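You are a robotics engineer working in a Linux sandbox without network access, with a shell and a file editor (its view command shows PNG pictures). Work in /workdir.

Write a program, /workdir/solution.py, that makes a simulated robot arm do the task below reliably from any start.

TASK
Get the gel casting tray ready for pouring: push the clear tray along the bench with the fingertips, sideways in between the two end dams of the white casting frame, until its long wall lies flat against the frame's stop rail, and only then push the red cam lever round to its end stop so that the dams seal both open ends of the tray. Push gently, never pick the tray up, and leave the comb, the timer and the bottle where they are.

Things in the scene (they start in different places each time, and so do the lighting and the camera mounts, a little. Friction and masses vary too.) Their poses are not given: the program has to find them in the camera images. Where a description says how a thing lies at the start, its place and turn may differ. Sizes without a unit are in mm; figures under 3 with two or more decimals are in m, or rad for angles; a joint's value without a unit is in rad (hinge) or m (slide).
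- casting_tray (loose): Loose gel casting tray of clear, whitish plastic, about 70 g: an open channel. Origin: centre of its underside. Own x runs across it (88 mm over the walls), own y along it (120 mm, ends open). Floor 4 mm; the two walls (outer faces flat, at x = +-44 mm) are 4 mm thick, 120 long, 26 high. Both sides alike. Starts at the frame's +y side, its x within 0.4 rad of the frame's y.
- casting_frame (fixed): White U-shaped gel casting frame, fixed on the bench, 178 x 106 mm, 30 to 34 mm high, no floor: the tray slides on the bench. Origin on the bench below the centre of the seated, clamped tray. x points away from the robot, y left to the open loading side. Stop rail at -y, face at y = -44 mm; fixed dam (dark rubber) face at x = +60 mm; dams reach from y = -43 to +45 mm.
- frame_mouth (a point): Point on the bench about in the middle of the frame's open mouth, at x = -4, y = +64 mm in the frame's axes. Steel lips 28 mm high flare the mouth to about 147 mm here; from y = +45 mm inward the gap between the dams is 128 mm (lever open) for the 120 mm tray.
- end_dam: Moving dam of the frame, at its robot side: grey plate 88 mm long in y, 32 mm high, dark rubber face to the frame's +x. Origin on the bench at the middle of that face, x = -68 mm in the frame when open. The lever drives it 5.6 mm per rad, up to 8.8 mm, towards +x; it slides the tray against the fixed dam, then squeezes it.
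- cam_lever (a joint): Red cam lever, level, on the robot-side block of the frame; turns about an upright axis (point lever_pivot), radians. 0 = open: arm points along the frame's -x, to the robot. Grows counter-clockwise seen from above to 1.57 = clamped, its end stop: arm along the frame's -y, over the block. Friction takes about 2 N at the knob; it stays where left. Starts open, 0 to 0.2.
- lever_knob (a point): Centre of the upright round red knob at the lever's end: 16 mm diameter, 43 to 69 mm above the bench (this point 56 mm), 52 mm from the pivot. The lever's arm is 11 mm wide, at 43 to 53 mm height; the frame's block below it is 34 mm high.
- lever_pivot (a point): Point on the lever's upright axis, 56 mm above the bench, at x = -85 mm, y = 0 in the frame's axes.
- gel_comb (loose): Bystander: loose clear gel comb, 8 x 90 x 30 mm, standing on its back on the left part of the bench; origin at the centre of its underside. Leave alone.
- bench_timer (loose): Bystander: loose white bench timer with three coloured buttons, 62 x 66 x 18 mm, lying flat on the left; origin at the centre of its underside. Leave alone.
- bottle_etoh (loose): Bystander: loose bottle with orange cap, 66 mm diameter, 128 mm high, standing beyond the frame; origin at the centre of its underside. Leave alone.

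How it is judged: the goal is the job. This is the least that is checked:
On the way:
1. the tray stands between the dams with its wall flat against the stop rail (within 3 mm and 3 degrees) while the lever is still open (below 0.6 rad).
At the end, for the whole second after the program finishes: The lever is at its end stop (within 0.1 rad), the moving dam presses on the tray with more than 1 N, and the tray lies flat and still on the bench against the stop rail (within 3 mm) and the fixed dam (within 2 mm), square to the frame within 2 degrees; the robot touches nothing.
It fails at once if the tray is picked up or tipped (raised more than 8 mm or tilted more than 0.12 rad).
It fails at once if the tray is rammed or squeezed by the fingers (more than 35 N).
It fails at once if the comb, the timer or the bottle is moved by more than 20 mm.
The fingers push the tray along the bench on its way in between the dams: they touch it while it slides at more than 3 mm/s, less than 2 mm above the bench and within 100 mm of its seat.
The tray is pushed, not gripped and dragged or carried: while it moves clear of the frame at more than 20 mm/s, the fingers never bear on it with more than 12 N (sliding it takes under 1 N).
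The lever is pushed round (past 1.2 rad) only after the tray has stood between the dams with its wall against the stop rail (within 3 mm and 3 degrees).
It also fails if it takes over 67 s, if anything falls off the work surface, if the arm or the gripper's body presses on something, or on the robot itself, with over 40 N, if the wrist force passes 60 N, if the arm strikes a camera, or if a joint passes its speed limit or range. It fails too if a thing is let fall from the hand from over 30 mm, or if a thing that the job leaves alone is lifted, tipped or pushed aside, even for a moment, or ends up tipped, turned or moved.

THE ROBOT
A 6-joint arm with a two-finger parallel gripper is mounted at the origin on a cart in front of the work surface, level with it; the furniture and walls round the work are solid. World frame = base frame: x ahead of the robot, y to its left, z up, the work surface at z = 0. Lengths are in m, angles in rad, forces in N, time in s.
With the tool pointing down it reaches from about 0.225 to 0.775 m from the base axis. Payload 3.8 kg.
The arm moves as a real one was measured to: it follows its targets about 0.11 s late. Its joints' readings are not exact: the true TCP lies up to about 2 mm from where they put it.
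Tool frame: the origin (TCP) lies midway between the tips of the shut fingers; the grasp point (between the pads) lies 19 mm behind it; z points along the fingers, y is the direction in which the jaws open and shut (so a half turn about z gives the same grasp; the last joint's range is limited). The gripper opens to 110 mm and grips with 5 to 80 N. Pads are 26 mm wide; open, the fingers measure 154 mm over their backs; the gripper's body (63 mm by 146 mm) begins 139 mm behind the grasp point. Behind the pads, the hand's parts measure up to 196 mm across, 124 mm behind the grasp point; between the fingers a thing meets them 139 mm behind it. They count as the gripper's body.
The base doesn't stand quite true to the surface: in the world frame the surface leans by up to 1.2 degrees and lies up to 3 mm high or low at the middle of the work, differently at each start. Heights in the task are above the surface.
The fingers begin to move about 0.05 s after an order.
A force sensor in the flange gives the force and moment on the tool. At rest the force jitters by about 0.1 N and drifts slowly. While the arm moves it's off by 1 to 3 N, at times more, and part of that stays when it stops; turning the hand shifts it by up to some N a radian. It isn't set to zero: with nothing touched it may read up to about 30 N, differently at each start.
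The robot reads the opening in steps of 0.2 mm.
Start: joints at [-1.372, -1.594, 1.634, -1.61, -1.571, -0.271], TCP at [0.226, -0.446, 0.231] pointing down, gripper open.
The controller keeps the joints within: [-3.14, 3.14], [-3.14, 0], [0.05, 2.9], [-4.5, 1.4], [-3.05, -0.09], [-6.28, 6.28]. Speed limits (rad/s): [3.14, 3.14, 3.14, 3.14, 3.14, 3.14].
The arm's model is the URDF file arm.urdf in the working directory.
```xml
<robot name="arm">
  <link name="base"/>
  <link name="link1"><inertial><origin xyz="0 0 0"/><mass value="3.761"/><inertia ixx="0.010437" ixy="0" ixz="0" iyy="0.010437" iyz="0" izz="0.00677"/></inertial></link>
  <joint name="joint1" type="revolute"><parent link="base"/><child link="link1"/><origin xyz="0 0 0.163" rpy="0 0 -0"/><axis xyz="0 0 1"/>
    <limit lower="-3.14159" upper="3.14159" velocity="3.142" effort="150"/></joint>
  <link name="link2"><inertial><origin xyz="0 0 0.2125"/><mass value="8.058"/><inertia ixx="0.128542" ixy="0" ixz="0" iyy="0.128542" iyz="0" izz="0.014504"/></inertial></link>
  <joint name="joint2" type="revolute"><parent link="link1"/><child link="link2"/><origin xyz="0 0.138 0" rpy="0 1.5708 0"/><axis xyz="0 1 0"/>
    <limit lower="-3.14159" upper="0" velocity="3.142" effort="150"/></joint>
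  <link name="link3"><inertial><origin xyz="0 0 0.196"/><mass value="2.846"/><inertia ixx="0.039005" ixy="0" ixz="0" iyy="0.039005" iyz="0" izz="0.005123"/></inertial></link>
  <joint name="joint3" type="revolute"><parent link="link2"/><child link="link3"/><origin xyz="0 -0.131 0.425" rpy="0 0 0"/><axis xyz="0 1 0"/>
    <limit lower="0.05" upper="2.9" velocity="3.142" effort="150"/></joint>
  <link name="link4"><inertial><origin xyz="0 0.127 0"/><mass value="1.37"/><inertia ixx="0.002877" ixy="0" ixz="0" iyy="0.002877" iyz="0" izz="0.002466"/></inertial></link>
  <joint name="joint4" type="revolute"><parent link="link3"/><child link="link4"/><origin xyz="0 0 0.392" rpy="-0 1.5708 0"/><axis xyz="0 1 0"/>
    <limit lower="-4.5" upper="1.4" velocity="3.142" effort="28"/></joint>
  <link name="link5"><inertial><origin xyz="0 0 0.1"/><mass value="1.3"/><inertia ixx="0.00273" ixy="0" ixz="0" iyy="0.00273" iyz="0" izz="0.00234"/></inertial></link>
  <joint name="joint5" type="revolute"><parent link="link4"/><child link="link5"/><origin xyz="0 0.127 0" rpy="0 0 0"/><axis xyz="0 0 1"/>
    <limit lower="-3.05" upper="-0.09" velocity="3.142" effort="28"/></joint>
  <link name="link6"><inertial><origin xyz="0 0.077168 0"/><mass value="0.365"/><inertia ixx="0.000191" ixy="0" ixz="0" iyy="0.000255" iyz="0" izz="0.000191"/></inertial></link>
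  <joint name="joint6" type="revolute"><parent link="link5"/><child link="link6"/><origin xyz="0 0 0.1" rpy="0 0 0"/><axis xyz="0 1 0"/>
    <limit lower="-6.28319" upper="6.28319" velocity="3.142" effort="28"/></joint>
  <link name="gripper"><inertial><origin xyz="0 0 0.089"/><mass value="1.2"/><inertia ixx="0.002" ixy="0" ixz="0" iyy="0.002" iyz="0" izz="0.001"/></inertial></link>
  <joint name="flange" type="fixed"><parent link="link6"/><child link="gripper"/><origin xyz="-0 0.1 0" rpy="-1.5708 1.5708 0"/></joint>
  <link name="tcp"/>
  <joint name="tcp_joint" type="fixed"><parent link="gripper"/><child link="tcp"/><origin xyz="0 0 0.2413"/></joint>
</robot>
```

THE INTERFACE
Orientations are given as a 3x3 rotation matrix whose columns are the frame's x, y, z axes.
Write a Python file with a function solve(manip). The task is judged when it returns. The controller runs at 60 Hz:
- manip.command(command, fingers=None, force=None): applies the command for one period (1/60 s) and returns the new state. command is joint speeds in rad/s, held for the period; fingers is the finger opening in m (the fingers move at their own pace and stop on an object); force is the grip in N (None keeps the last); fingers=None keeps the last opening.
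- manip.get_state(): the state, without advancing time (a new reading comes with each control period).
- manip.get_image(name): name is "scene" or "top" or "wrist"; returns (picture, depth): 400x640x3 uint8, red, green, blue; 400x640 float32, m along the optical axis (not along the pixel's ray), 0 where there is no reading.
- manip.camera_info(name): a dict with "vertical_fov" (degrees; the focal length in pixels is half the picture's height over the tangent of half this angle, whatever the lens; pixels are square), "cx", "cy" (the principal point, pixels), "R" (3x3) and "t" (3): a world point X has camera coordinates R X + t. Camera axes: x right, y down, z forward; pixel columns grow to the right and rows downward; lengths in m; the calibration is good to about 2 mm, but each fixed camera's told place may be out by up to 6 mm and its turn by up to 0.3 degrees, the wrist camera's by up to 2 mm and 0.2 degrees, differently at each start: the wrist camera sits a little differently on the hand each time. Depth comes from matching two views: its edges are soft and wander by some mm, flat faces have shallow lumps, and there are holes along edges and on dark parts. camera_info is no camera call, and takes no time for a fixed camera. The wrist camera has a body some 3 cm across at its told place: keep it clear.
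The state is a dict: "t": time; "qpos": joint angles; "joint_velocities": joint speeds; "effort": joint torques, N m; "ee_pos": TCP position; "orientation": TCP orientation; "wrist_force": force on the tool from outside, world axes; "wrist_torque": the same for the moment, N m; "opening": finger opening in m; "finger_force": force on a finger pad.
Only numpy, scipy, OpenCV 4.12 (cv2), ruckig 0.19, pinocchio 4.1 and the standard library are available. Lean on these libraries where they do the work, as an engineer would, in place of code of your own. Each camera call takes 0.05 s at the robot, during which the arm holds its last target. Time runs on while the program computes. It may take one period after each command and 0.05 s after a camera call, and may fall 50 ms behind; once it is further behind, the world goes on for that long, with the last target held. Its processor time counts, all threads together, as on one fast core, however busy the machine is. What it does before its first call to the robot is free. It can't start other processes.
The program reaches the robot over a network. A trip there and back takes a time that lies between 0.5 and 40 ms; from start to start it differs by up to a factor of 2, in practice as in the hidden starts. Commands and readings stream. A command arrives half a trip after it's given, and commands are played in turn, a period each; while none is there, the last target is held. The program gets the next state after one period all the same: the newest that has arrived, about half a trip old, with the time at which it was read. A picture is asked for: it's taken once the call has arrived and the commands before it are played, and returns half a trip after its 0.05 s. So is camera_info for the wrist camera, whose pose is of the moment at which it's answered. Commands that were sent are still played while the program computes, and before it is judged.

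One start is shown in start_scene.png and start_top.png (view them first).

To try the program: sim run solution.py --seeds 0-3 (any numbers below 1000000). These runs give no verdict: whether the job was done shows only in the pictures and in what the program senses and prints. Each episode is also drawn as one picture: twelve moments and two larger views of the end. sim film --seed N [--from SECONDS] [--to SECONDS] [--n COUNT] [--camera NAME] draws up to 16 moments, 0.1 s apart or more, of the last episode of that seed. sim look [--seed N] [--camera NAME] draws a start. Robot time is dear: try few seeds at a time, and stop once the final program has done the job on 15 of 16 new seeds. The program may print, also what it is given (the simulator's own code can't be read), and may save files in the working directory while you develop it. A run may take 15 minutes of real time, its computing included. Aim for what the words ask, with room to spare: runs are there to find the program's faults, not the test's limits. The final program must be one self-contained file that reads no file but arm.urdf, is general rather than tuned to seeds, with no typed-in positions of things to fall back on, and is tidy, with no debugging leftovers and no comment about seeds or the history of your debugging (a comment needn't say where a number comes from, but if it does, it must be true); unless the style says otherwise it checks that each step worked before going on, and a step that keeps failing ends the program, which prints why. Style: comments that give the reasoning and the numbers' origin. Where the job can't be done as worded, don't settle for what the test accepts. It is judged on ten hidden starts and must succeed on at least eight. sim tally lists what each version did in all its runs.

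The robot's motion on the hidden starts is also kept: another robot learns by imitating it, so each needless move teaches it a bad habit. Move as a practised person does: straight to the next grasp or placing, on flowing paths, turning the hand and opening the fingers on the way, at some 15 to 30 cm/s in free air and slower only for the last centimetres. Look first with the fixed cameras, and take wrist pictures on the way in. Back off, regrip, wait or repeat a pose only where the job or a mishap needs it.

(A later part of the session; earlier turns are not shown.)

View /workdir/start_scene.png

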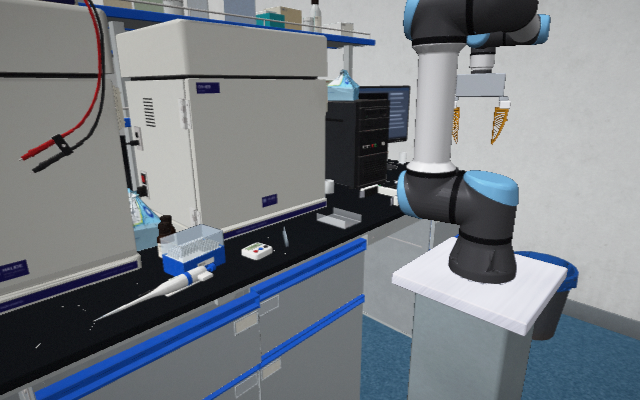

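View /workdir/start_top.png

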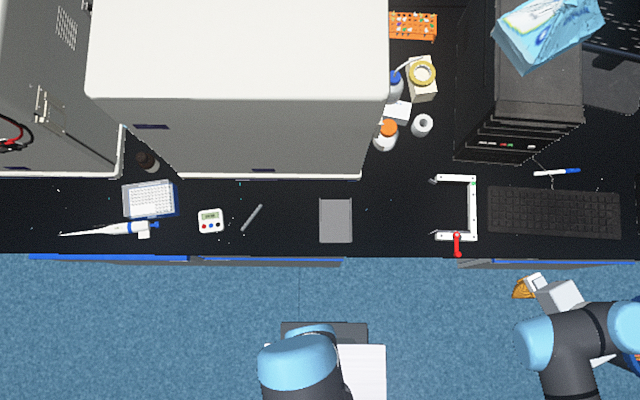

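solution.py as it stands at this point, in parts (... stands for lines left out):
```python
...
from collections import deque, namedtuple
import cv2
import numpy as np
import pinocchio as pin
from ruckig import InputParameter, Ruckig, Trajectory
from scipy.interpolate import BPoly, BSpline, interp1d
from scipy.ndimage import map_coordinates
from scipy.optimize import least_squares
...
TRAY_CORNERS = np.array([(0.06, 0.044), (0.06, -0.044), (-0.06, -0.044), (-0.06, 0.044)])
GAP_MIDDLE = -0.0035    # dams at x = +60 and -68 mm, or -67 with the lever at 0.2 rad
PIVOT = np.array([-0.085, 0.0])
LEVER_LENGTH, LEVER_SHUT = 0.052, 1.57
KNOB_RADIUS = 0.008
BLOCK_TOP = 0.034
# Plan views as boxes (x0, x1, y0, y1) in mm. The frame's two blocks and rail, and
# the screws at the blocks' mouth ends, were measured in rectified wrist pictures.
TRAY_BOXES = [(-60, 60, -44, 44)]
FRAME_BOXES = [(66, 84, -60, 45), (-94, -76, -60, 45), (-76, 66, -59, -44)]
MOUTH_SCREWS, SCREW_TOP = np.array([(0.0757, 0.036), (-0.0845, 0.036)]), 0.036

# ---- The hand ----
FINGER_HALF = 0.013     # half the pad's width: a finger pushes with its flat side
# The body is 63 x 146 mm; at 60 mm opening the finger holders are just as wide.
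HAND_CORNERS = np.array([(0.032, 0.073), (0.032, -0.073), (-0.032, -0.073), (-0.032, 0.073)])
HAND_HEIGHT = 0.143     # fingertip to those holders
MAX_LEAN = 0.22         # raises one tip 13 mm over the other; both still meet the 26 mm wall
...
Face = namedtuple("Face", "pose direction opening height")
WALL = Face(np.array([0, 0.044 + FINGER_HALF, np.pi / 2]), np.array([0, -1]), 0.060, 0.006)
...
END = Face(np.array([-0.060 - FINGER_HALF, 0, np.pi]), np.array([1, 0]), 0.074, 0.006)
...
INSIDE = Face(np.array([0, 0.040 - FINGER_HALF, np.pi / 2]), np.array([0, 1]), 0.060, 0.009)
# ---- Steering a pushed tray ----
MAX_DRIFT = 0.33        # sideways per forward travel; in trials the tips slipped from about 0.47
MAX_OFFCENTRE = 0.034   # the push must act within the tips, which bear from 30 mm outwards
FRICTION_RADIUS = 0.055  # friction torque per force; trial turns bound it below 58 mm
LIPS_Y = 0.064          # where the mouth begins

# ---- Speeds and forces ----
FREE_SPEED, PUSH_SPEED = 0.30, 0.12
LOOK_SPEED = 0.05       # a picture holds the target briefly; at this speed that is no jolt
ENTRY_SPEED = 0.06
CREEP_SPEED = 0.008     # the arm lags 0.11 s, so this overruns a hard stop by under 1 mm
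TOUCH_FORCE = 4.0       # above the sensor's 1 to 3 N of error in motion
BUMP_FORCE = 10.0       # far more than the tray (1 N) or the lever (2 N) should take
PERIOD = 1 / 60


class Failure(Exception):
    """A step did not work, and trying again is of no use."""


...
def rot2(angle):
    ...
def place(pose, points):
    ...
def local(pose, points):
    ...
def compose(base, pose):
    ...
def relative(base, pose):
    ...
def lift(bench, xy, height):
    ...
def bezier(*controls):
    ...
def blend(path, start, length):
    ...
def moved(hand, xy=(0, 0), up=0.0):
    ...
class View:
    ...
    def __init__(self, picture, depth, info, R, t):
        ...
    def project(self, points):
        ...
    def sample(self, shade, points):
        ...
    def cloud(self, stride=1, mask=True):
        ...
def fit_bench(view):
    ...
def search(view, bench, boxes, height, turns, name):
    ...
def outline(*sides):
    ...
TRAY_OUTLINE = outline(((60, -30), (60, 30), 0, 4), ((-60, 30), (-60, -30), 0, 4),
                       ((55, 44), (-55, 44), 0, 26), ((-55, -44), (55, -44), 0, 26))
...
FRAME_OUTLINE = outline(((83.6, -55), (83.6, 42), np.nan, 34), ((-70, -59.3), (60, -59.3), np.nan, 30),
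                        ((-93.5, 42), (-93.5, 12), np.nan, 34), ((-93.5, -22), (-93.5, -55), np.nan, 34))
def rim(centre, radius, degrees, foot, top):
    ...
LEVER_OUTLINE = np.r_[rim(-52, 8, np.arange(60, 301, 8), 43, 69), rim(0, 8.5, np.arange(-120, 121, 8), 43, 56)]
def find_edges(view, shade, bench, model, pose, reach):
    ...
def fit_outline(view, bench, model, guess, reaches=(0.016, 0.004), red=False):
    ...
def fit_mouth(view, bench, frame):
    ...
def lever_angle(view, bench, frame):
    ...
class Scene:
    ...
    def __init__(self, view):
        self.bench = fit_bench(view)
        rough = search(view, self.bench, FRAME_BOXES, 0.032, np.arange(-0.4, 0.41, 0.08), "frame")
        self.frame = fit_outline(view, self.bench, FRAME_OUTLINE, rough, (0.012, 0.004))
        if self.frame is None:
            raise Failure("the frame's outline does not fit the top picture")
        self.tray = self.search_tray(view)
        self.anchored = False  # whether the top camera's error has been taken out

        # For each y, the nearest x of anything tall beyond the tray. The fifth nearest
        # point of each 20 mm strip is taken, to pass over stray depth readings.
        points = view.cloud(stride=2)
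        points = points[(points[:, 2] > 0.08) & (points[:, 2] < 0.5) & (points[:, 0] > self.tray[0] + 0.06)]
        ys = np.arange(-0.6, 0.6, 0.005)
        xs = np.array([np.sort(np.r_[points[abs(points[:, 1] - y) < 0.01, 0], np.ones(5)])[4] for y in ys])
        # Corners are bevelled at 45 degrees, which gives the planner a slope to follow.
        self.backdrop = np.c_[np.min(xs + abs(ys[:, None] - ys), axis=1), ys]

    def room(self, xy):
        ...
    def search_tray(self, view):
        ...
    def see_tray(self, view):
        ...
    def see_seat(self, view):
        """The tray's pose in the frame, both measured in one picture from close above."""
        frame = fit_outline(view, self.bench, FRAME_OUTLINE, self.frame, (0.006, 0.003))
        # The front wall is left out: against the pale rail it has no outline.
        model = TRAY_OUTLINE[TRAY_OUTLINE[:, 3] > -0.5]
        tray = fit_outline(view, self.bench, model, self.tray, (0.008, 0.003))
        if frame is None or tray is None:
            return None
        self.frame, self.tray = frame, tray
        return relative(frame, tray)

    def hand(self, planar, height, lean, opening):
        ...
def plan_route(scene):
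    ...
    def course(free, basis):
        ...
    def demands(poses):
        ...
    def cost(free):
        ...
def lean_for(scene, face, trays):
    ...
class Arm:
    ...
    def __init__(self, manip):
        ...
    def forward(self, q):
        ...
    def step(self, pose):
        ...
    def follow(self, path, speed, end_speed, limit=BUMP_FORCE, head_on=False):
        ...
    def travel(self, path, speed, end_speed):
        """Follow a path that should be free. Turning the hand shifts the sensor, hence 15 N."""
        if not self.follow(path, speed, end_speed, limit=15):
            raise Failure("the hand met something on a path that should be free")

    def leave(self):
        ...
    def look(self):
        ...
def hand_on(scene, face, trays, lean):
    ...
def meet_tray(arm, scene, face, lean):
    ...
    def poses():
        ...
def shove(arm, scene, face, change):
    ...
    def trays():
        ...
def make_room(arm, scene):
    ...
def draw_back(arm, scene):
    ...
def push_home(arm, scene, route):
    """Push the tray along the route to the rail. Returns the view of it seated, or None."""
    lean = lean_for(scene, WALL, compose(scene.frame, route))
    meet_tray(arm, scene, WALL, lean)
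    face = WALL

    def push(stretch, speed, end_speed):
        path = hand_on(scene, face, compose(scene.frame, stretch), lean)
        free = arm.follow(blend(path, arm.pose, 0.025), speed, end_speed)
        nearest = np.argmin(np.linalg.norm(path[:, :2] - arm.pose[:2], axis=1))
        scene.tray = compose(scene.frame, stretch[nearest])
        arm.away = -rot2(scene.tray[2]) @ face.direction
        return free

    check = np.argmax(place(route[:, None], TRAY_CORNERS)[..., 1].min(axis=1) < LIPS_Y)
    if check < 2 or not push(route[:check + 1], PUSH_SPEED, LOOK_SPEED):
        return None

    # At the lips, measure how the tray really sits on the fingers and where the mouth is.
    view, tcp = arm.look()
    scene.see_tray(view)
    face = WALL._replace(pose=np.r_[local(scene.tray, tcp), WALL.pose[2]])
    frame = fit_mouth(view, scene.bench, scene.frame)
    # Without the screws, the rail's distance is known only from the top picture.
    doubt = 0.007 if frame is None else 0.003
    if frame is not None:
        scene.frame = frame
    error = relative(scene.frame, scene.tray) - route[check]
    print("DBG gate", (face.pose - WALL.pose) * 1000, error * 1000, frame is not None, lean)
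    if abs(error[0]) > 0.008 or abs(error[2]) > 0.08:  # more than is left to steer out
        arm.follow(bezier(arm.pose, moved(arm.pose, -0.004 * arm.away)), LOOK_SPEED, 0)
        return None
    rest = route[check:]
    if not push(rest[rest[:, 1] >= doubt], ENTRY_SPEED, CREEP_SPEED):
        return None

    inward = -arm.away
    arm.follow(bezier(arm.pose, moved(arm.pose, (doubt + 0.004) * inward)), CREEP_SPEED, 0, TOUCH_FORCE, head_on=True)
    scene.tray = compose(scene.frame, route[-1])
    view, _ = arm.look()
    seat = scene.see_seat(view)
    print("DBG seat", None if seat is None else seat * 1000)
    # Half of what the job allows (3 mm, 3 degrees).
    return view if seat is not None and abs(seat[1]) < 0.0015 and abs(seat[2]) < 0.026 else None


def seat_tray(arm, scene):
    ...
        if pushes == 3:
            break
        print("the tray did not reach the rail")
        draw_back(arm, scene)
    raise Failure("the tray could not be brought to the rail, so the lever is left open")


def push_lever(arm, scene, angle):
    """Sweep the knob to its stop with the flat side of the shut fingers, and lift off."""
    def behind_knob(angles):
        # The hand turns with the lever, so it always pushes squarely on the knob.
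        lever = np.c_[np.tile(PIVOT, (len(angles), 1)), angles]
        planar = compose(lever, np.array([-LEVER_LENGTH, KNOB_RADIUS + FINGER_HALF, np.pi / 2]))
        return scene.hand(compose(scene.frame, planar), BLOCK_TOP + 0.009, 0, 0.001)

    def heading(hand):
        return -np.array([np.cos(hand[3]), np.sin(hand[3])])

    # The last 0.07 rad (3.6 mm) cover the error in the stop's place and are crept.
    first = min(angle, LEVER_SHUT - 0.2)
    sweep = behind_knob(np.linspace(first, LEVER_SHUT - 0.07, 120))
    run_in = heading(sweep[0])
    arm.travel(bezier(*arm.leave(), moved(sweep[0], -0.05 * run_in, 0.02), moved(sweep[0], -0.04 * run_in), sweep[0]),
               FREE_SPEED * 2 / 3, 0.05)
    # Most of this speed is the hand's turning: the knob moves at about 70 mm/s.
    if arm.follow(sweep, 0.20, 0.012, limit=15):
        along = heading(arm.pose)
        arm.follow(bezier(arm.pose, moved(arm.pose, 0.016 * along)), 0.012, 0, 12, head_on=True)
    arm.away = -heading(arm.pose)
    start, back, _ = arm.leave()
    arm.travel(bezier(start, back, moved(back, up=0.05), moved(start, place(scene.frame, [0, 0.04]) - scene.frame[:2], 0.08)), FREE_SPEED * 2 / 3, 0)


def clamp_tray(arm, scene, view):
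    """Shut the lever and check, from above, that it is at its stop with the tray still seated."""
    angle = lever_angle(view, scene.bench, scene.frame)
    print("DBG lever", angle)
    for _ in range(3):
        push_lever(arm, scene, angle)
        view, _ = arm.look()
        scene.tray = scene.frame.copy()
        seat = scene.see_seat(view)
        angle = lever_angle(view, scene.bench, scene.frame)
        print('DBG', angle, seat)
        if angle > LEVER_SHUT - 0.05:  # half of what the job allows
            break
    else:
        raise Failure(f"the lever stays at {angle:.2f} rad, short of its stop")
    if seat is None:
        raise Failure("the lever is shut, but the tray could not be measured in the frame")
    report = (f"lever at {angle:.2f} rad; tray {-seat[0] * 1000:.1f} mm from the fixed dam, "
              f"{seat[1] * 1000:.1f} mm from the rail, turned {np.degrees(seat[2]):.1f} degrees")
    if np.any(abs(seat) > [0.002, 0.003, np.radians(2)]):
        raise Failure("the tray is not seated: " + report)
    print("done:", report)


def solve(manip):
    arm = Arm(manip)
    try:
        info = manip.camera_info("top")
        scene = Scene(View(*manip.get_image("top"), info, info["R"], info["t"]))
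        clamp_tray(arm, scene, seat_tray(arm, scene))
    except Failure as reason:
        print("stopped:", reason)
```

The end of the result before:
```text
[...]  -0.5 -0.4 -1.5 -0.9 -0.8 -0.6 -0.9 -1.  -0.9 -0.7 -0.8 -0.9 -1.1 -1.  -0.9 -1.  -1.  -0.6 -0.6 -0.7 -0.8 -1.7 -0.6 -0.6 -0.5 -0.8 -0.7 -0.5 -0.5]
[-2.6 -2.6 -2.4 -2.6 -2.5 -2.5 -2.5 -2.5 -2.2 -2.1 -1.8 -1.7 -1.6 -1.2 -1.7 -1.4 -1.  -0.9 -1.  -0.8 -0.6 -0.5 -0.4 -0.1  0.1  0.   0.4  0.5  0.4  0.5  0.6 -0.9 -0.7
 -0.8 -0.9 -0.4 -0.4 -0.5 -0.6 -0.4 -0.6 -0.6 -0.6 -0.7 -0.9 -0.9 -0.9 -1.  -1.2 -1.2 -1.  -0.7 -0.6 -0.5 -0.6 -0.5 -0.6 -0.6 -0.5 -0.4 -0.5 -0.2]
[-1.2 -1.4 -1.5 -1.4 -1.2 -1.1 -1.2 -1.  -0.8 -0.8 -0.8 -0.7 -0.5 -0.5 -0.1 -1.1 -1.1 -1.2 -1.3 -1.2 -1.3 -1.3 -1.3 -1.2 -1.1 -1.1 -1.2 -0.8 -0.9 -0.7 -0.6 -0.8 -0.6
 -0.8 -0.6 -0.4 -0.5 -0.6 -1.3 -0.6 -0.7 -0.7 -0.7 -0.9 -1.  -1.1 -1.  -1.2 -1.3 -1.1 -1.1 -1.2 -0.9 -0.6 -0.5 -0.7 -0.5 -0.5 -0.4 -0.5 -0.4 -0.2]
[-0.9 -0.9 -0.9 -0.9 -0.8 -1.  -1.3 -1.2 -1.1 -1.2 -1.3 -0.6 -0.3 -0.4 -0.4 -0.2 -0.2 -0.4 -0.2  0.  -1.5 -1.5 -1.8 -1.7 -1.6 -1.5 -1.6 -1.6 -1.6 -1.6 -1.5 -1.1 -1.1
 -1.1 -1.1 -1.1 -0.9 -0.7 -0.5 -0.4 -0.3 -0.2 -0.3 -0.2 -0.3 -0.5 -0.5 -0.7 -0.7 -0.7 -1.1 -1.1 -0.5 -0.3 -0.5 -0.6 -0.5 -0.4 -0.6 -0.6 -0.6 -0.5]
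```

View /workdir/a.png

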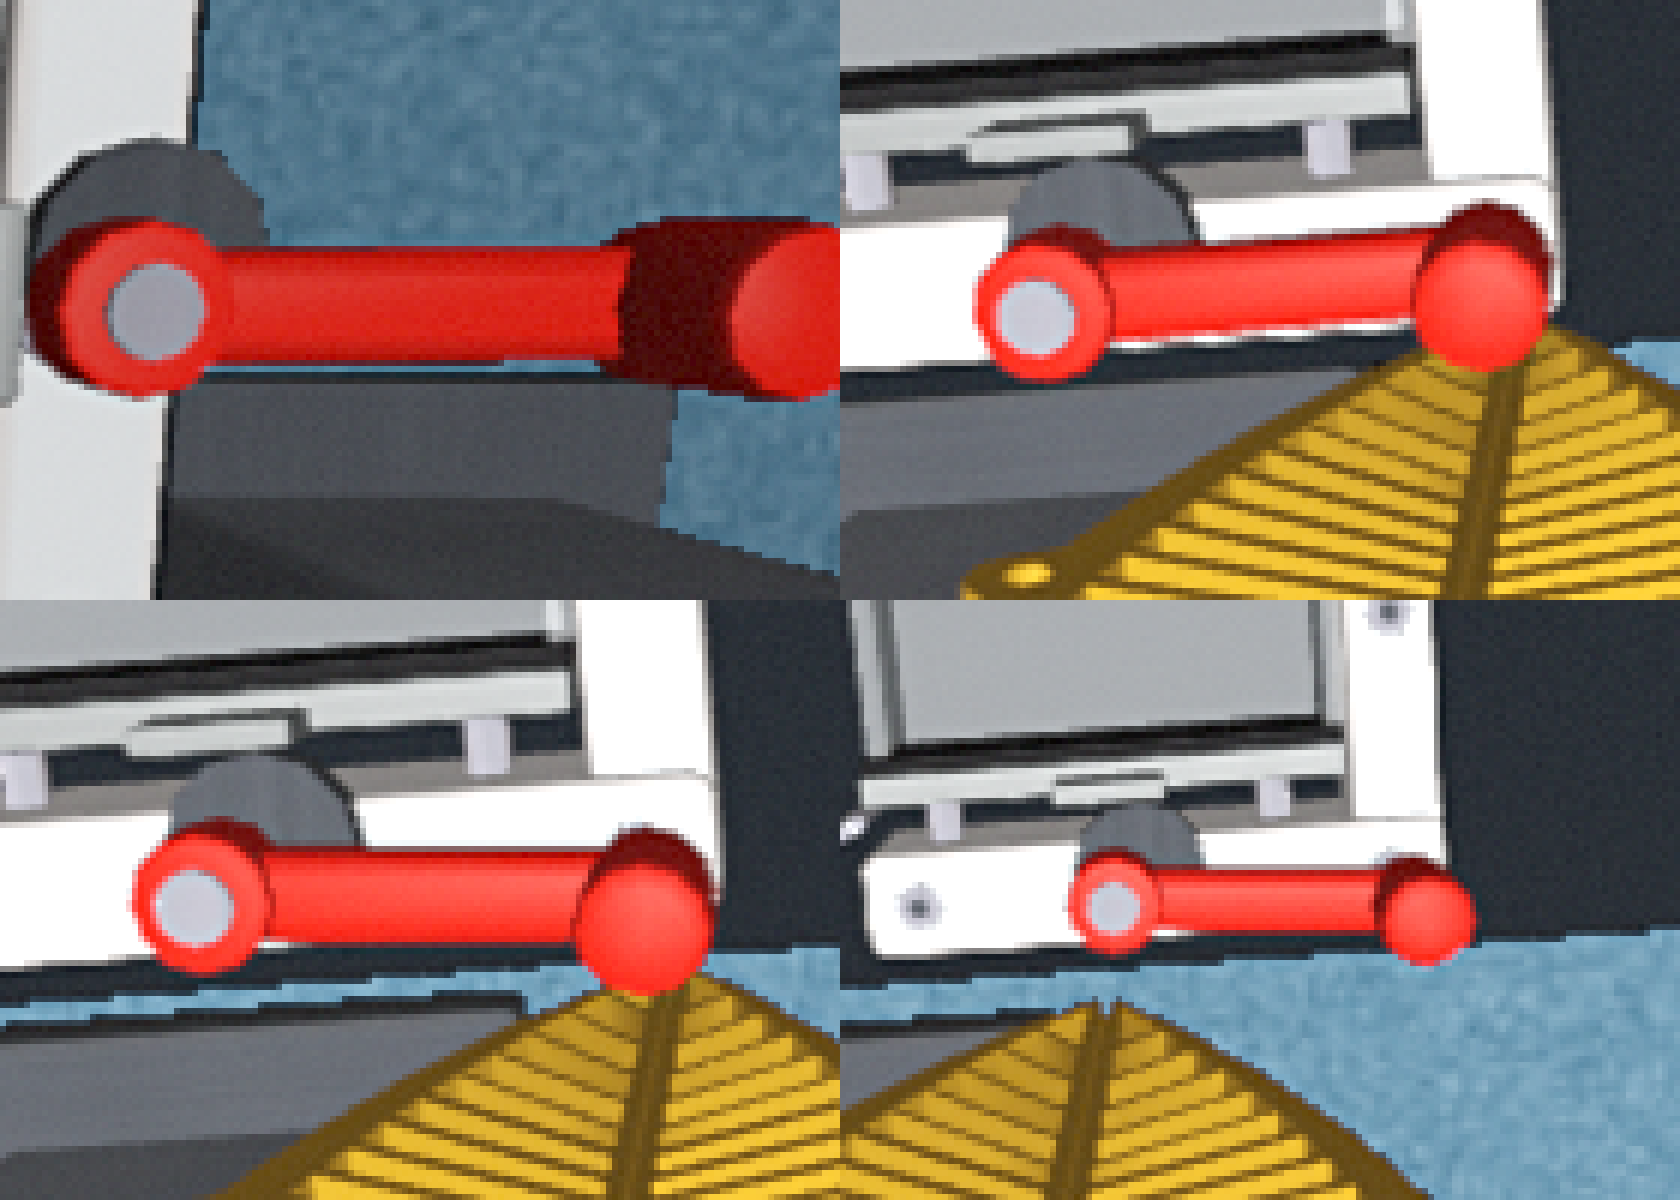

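```bash
cd /workdir; cat > t10.py <<'E'
import pickle,glob,sys
from solution import *
np.set_printoptions(precision=1,suppress=True,linewidth=200)
ims=[]
for fn in ('data/r1799223579249.pkl','data/r1799223264881.pkl'):
  LOG,P=pickle.load(open(fn,'rb'));V=[View(*p[1:]) for p in P];b=fit_bench(V[0]);L=np.array(LOG)
  h=L[np.searchsorted(L[:,0],P[2][0])-1,1:7];F=fit_outline(V[2],b,FRAME_OUTLINE,compose(np.r_[h[:2],h[3]-np.pi/2],np.array([.0035,-.057,0])))
  v=V[-1];im=cv2.resize(v.picture[...,::-1],None,fx=3,fy=3,interpolation=cv2.INTER_CUBIC)
  print('eye',local(F,v.eye[:2])*1000,v.eye[2],'bench',(lift(fit_bench(v),F[:2],0)-lift(b,F[:2],0))*1000,(lift(fit_bench(V[2]),F[:2],0)-lift(b,F[:2],0))*1000)
  for M in (FRAME_OUTLINE,TRAY_OUTLINE[TRAY_OUTLINE[:, 3] > -0.5]):
    p=fit_outline(v,b,M,F,(.008,.003));sm,e=find_edges(v,v.white,b,M,p,.003);r=np.sum((local(p,e)-sm[:,:2])*sm[:,2:4],1)*1000
    print(relative(F,p)*1000)
    for n in np.unique(sm[:,2:4],axis=0):print(n,r[(sm[:,2:4]==n).all(1)])
    for q in v.project(lift(b,e,sm[:,5])): cv2.circle(im,tuple(np.int32(q*3+1)),2,(0,0,255),-1)
  ims.append(im[:700,500:1350])
cv2.imwrite('a.png',np.hstack(ims))
E
python t10.py
```

View /workdir/a.png

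```text
eye [-17.6 -19.8] 0.3581121031815467 bench [0.  0.  1.3] [0.  0.  1.3]
[ 3.9 -0.2  1.6]
[-1. -0.] [ 1.1  1.3  1.4  1.2  1.   1.1  1.3  1.5  1.2  1.   1.1 -2.3 -1.  -2.4  0.   0.3 -3.3]
[ 0. -1.] [-0.2 -0.4 -0.3 -0.2 -0.1  0.   0.1 -0.1 -0.1 -0.3 -0.3 -0.1 -0.   0.1  0.2  0.   0.  -0.3 -0.2 -0.1  0.   0.1  0.3  0.  -0.1 -0.2 -0.1  0.   0.1  0.2  0.3  0.1 -0.1 -0.1  0.   0.1  0.3  0.4  0.1
  0.  -0.   0.1  0.2  0.3]
[ 1. -0.] [ 0.1  0.1 -0.1 -0.2  0.1  0.3  0.1 -0.1 -0.1  0.2  0.2 -0.  -0.1  0.1  0.3  0.2 -0.   0.   0.2  0.3  0.1  0.   0.1  0.3  0.3  0.1  0.   0.3  0.3  0.2  0.1  0.2  0.4]
[ 5.1  0.8 -0.5]
[-1.  0.] [0.2 0.4 0.3 0.1 0.2 0.2 0.3 0.4 0.3 0.2 0.2 0.2 0.4 0.3 0.1 0.2 0.3 0.3 0.3 0.1 0.2]
[0. 1.] [ 0.2 -0.1  0.2 -0.1 -0.1  0.1 -0.1 -0.1 -0.  -0.  -0.1  0.  -0.  -0.   0.2 -0.1 -0.   0.2 -0.1 -0.1  0.2 -0.1 -0.1  0.2 -0.  -0.1  0.2 -0.  -0.1  0.2  0.  -0.1  0.1  0.  -0.1  0.   0. ]
[1. 0.] [0.4 0.3 0.2 0.1 0.2 0.4 0.3 0.2 0.1 0.2 0.4 0.3 0.2 0.1 0.2 0.3 0.3 0.2 0.1 0.2 0.3]
eye [-31.  -31.9] 0.33751133588314736 bench [0.  0.  1.5] [0.  0.  1.2]
[ 0.8 -0.4  2.8]
[-1. -0.] [ 0.1  0.3  0.2 -0.  -0.   0.2  0.4  0.2 -0.   0.   0.3 -2.7 -2.8 -1.6]
[ 0. -1.] [-0.2 -0.1 -0.1  0.   0.1 -0.2 -0.2 -0.1 -0.1  0.   0.1  0.1 -0.1 -0.1 -0.1 -0.   0.1  0.1 -0.1 -0.2 -0.  -0.   0.1  0.1 -0.  -0.  -0.   0.   0.1  0.1 -0.  -0.  -0.   0.   0.1  0.2 -0.  -0.1  0.
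  0.1  0.2  0.2  0.1  0. ]
[3.5 0.4 0.8]
[-1.  0.] [0.1 0.2 0.2 0.3 0.2 0.1 0.1 0.2 0.3 0.2 0.1 0.1 0.2 0.3 0.2 0.1 0.2 0.2 0.3 0.2 0.1]
[0. 1.] [-0.   0.  -0.1  0.1 -0.   0.1 -0.1 -0.  -0.1 -0.1 -0.   0.   0.1 -0.  -0.   0.  -0.1  0.1 -0.   0.1 -0.1 -0.   0.1 -0.   0.1 -0.1 -0.1  0.   0.   0.1 -0.  -0.1  0.1 -0.1  0.1 -0.1 -0.1]
[1. 0.] [0.2 0.1 0.1 0.2 0.2 0.1 0.1 0.2 0.3 0.2 0.2 0.2 0.3 0.2 0.1 0.1 0.2 0.3 0.2 0.1 0.2]
```

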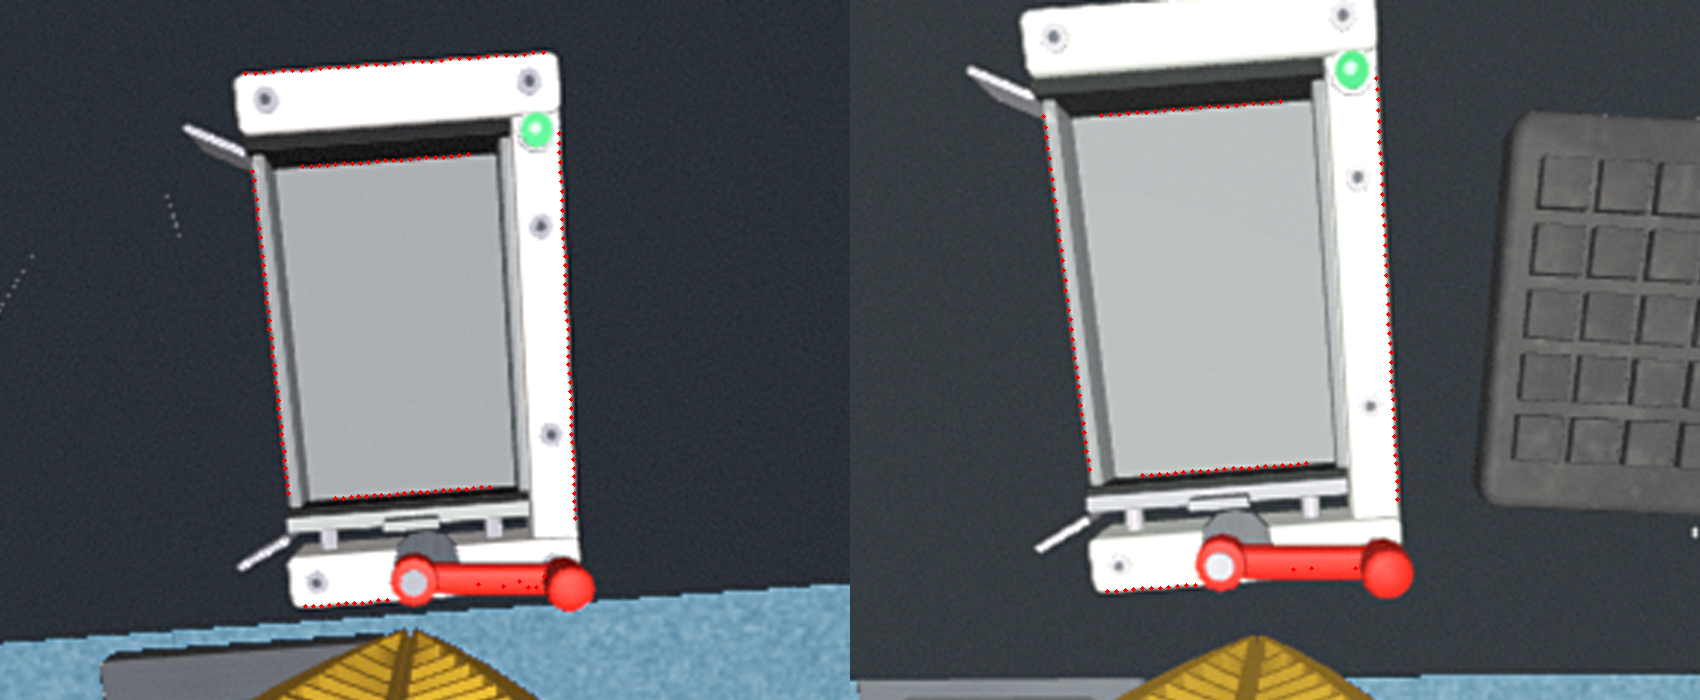

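```bash
cd /workdir; python - <<'E'
s=open('solution.py').read()
def rep(a,b):
    global s
    assert a in s,a
    s=s.replace(a,b)
rep("[(66, 84, -60, 45), (-94, -76, -60, 45), (-76, 66, -59, -44)]","[(64, 82, -60, 45), (-96, -78, -60, 45), (-78, 64, -59, -44)]")
rep("(0.0757, 0.036), (-0.0845, 0.036)","(0.0737, 0.036), (-0.0865, 0.036)")
s=s.replace("(83.6,","(81.6,").replace("(-93.5,","(-95.5,")
rep('''        frame = fit_outline(view, self.bench, FRAME_OUTLINE, self.frame, (0.006, 0.003))
''','''        self.bench = fit_bench(view)
        frame = fit_outline(view, self.bench, FRAME_OUTLINE, self.frame, (0.008, 0.003))
''')
rep('''Turning the hand shifts the sensor, hence 15 N."""
        if not self.follow(path, speed, end_speed, limit=15):''','''"""
        if not self.follow(path, speed, end_speed, TURNING_FORCE):''')
rep('be free. """','be free."""')
rep("BUMP_FORCE = 10.0       # far more than the tray (1 N) or the lever (2 N) should take\n",
"""BUMP_FORCE = 10.0       # far more than the 1 N that sliding the tray takes
STOP_FORCE = 8.0        # squeezing the dams adds up to 5 N at the knob (measured); the stop is stiffer
TURNING_FORCE = 22.0    # turning the hand shifts the sensor by up to 4 N a radian (measured)
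""")
a=s.index("    error = relative(scene.frame, scene.tray) - route[check]");b=s.index("    inward = -arm.away")
s=s[:a]+'''    tray = relative(scene.frame, scene.tray)
    error = tray - route[np.argmin(abs(route[:, 1] - tray[1]))]
    print("DBG gate", (face.pose - WALL.pose) * 1000, error * 1000, frame is not None, lean)
    if abs(error[0]) > 0.008 or abs(error[2]) > 0.08:  # more than is left to steer out
        arm.follow(bezier(arm.pose, moved(arm.pose, -0.004 * arm.away)), LOOK_SPEED, 0)
        return None
    # Only a corner passing a dam's end can jam, so the speed stays low until both are in.
    inside, near = np.argmax(route[:, 1] < 0.080), np.argmax(route[:, 1] < doubt)
    if not (push(route[check:inside + 1], LOOK_SPEED, LOOK_SPEED)
            and push(route[inside:near], ENTRY_SPEED, CREEP_SPEED)):
        return None

'''+s[b:]
rep("ENTRY_SPEED = 0.06","ENTRY_SPEED = 0.09")
a=s.index("def push_lever");b=s.index("def solve")
s=s[:a]+'''def push_lever(arm, scene, angle):
    """Sweep the knob round with the flat side of the shut fingers, then lift off.

    Returns whether the end stop was felt.
    """
    def behind_knob(angles):
        # The hand turns with the lever, so it always pushes squarely on the knob.
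        lever = np.c_[np.tile(PIVOT, (len(angles), 1)), angles]
        planar = compose(lever, np.array([-LEVER_LENGTH, KNOB_RADIUS + FINGER_HALF, np.pi / 2]))
        # The tips pass 9 mm over the block, which puts the whole knob against the fingers.
        return scene.hand(compose(scene.frame, planar), BLOCK_TOP + 0.009, 0, 0.001)

    def ahead():
        return -np.array([np.cos(arm.pose[3]), np.sin(arm.pose[3])])

    # The sweep ends 0.06 rad (3 mm) early, for the error in the stop's place; the rest is crept.
    sweep = behind_knob(np.linspace(min(angle, LEVER_SHUT - 0.2), LEVER_SHUT - 0.06, 120))
    rear = np.array([np.cos(sweep[0, 3]), np.sin(sweep[0, 3])])
    arm.travel(bezier(*arm.leave(), moved(sweep[0], 0.05 * rear, 0.02), moved(sweep[0], 0.04 * rear), sweep[0]),
               NEAR_SPEED, 0.05)
    # Most of this speed is the hand's turning: the knob moves at about 70 mm/s.
    felt = (arm.follow(sweep, NEAR_SPEED, CREEP_SPEED, TURNING_FORCE)
            and not arm.follow(bezier(arm.pose, moved(arm.pose, 0.011 * ahead())),
                               CREEP_SPEED, 0, STOP_FORCE, head_on=True))
    # Lift off to where the wrist camera has the whole frame in view.
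    arm.away = -ahead()
    start, back, _ = arm.leave()
    above = moved(start, rot2(scene.frame[2]) @ [0.02, 0.05], 0.10)
    arm.travel(bezier(start, back, moved(back, up=0.05), above), FREE_SPEED, 0)
    return felt


def clamp_tray(arm, scene, view):
    """Shut the lever and check, from above, that it stayed shut and the tray seated."""
    angle = lever_angle(view, scene.bench, scene.frame)
    for _ in range(3):
        felt = push_lever(arm, scene, angle)
        view, _ = arm.look()
        scene.tray = scene.frame.copy()
        seat = scene.see_seat(view)
        angle = lever_angle(view, scene.bench, scene.frame)
        # Let go, the squeezed rubber turns the lever back by 0.08 rad (measured), until
        # its friction holds. So the stop must be felt; the picture shows that it stayed.
        if felt and angle > LEVER_SHUT - 0.1:
            break
        print(f"the lever is at {angle:.2f} rad; end stop felt: {felt}")
    else:
        raise Failure("the lever does not go to its end stop")
    if seat is None:
        raise Failure("the lever is shut, but the tray could not be measured in the frame")
    report = (f"lever at {angle:.3f} rad; tray {-seat[0] * 1000:.1f} mm from the fixed dam, "
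              f"{seat[1] * 1000:.1f} mm from the rail, turned {np.degrees(seat[2]):.1f} degrees")
    if np.any(abs(seat) > [0.002, 0.003, np.radians(2)]):
        raise Failure("the tray is not seated: " + report)
    print("done:", report)


'''+s[b:]
rep("FREE_SPEED, PUSH_SPEED = 0.30, 0.12","FREE_SPEED, NEAR_SPEED, PUSH_SPEED = 0.30, 0.20, 0.12")
open('solution.py','w').write(s)
E
cat solution.py wrap.txt > dev.py; sim run dev.py --seeds 12-13;  sim run dev.py --seeds 18
```

```text
seed 12: ran (14.02 s, 0.07 s of it while the program computed)
  peaks (forces smoothed over 0.04 s; joint_speed as a share of its limit): {'wrist_N': 12.79, 'joint_speed': 0.68}
  printed:
    DBG plan 2.318311403505709 3.190580872965824 0.005445800112880178
    pushing the tray's end to bring it in line with the mouth
      seg 0.01-2.00 v0.300 True Fmax 3.8
      seg 2.06-2.66 v0.120 True Fmax 3.2
      seg 2.66-3.21 v0.120 True Fmax 2.1
    DBG plan 0.41048317391573547 0.7955683256778294 0.00036152209539412616
      seg 3.21-4.59 v0.300 True Fmax 4.7
      seg 4.65-5.23 v0.120 True Fmax 2.6
      seg 5.23-5.77 v0.120 True Fmax 1.9
    DBG gate [-0.18  0.41  0.  ] [ 3.23 -0.13  4.22] True 0.07084486064413352
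      seg 5.83-6.88 v0.050 True Fmax 3.6
      seg 6.88-7.90 v0.090 True Fmax 2.3
      seg 7.90-8.30 v0.008 False Fmax 6.5
    DBG seat [-3.81  0.74 -9.56]
      seg 8.36-9.62 v0.200 True Fmax 3.0
      seg 9.62-10.91 v0.200 True Fmax 4.1
      seg 10.91-11.76 v0.008 False Fmax 11.4
      seg 11.76-12.66 v0.300 True Fmax 11.4
    done: lever at 1.490 rad; tray 0.6 mm from the fixed dam, 2.1 mm from the rail, turned -0.2 degrees
    data/r1799223773148.pkl
seed 13: ran (13.66 s, 0.06 s of it while the program computed)
  peaks (forces smoothed over 0.04 s; joint_speed as a share of its limit): {'wrist_N': 13.65, 'joint_speed': 0.44}
  printed:
    DBG plan 0.5289462102513951 0.897786160480076 0.00043020871987720777
      seg 0.01-2.37 v0.300 True Fmax 4.8
      seg 2.42-3.06 v0.120 True Fmax 2.3
      seg 3.06-4.42 v0.120 True Fmax 3.9
    DBG gate [-0.49  0.47  0.  ] [ 0.87 -0.06 -2.13] True 0.0
      seg 4.49-5.97 v0.050 True Fmax 2.8
      seg 5.97-7.01 v0.090 True Fmax 3.2
      seg 7.01-7.61 v0.008 False Fmax 7.7
    DBG seat [-2.41 -0.43 -4.48]
      seg 7.67-8.95 v0.200 True Fmax 4.0
      seg 8.95-10.22 v0.200 True Fmax 5.6
      seg 10.22-11.40 v0.008 False Fmax 11.2
      seg 11.40-12.30 v0.300 True Fmax 11.1
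    done: lever at 1.499 rad; tray 0.6 mm from the fixed dam, 0.6 mm from the rail, turned 0.1 degrees
    data/r1799223774940.pkl
seed 12 drawn, picture: /workdir/pics/film_42_12.png
seed 13 drawn, picture: /workdir/pics/film_42_13.png
2 run
seed 18: ran (17.23 s, 0.05 s of it while the program computed)
  peaks (forces smoothed over 0.04 s; joint_speed as a share of its limit): {'wrist_N': 14.55, 'joint_speed': 0.66}
  printed:
    DBG plan 3.263873439707349 3.5790443664890588 0.013282703347660352
    pushing the tray's end to bring it in line with the mouth
      seg 0.01-2.08 v0.300 True Fmax 4.5
      seg 2.14-2.64 v0.120 True Fmax 2.5
      seg 2.64-3.14 v0.120 True Fmax 2.1
    DBG plan 1.4713632974680604 1.6292971055011445 0.003873217393478068
    drawing the tray back from the mouth
      seg 3.14-4.51 v0.300 True Fmax 5.5
      seg 4.57-5.15 v0.120 True Fmax 1.8
      seg 5.15-5.77 v0.120 True Fmax 2.4
    DBG plan 0.5327080228257731 0.5905614569135279 0.0014268943198999645
      seg 5.77-6.63 v0.300 True Fmax 6.7
      seg 6.70-7.30 v0.120 True Fmax 2.9
      seg 7.30-8.22 v0.120 True Fmax 2.5
    DBG gate [-0.48 -1.48  0.  ] [ 2.56 -0.2   3.78] True 0.22
      seg 8.28-9.51 v0.050 True Fmax 1.8
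      seg 9.51-10.66 v0.090 True Fmax 2.3
      seg 10.66-11.26 v0.008 False Fmax 8.1
    DBG seat [-3.31 -0.31  0.15]
      seg 11.32-12.59 v0.200 True Fmax 4.5
      seg 12.59-13.88 v0.200 True Fmax 6.7
      seg 13.88-14.97 v0.008 False Fmax 11.9
      seg 14.97-15.88 v0.300 True Fmax 11.9
    done: lever at 1.493 rad; tray -0.0 mm from the fixed dam, 0.4 mm from the rail, turned -0.1 degrees
    data/r1799223817341.pkl
seed 18 drawn, picture: /workdir/pics/film_43_18.png
1 run
```

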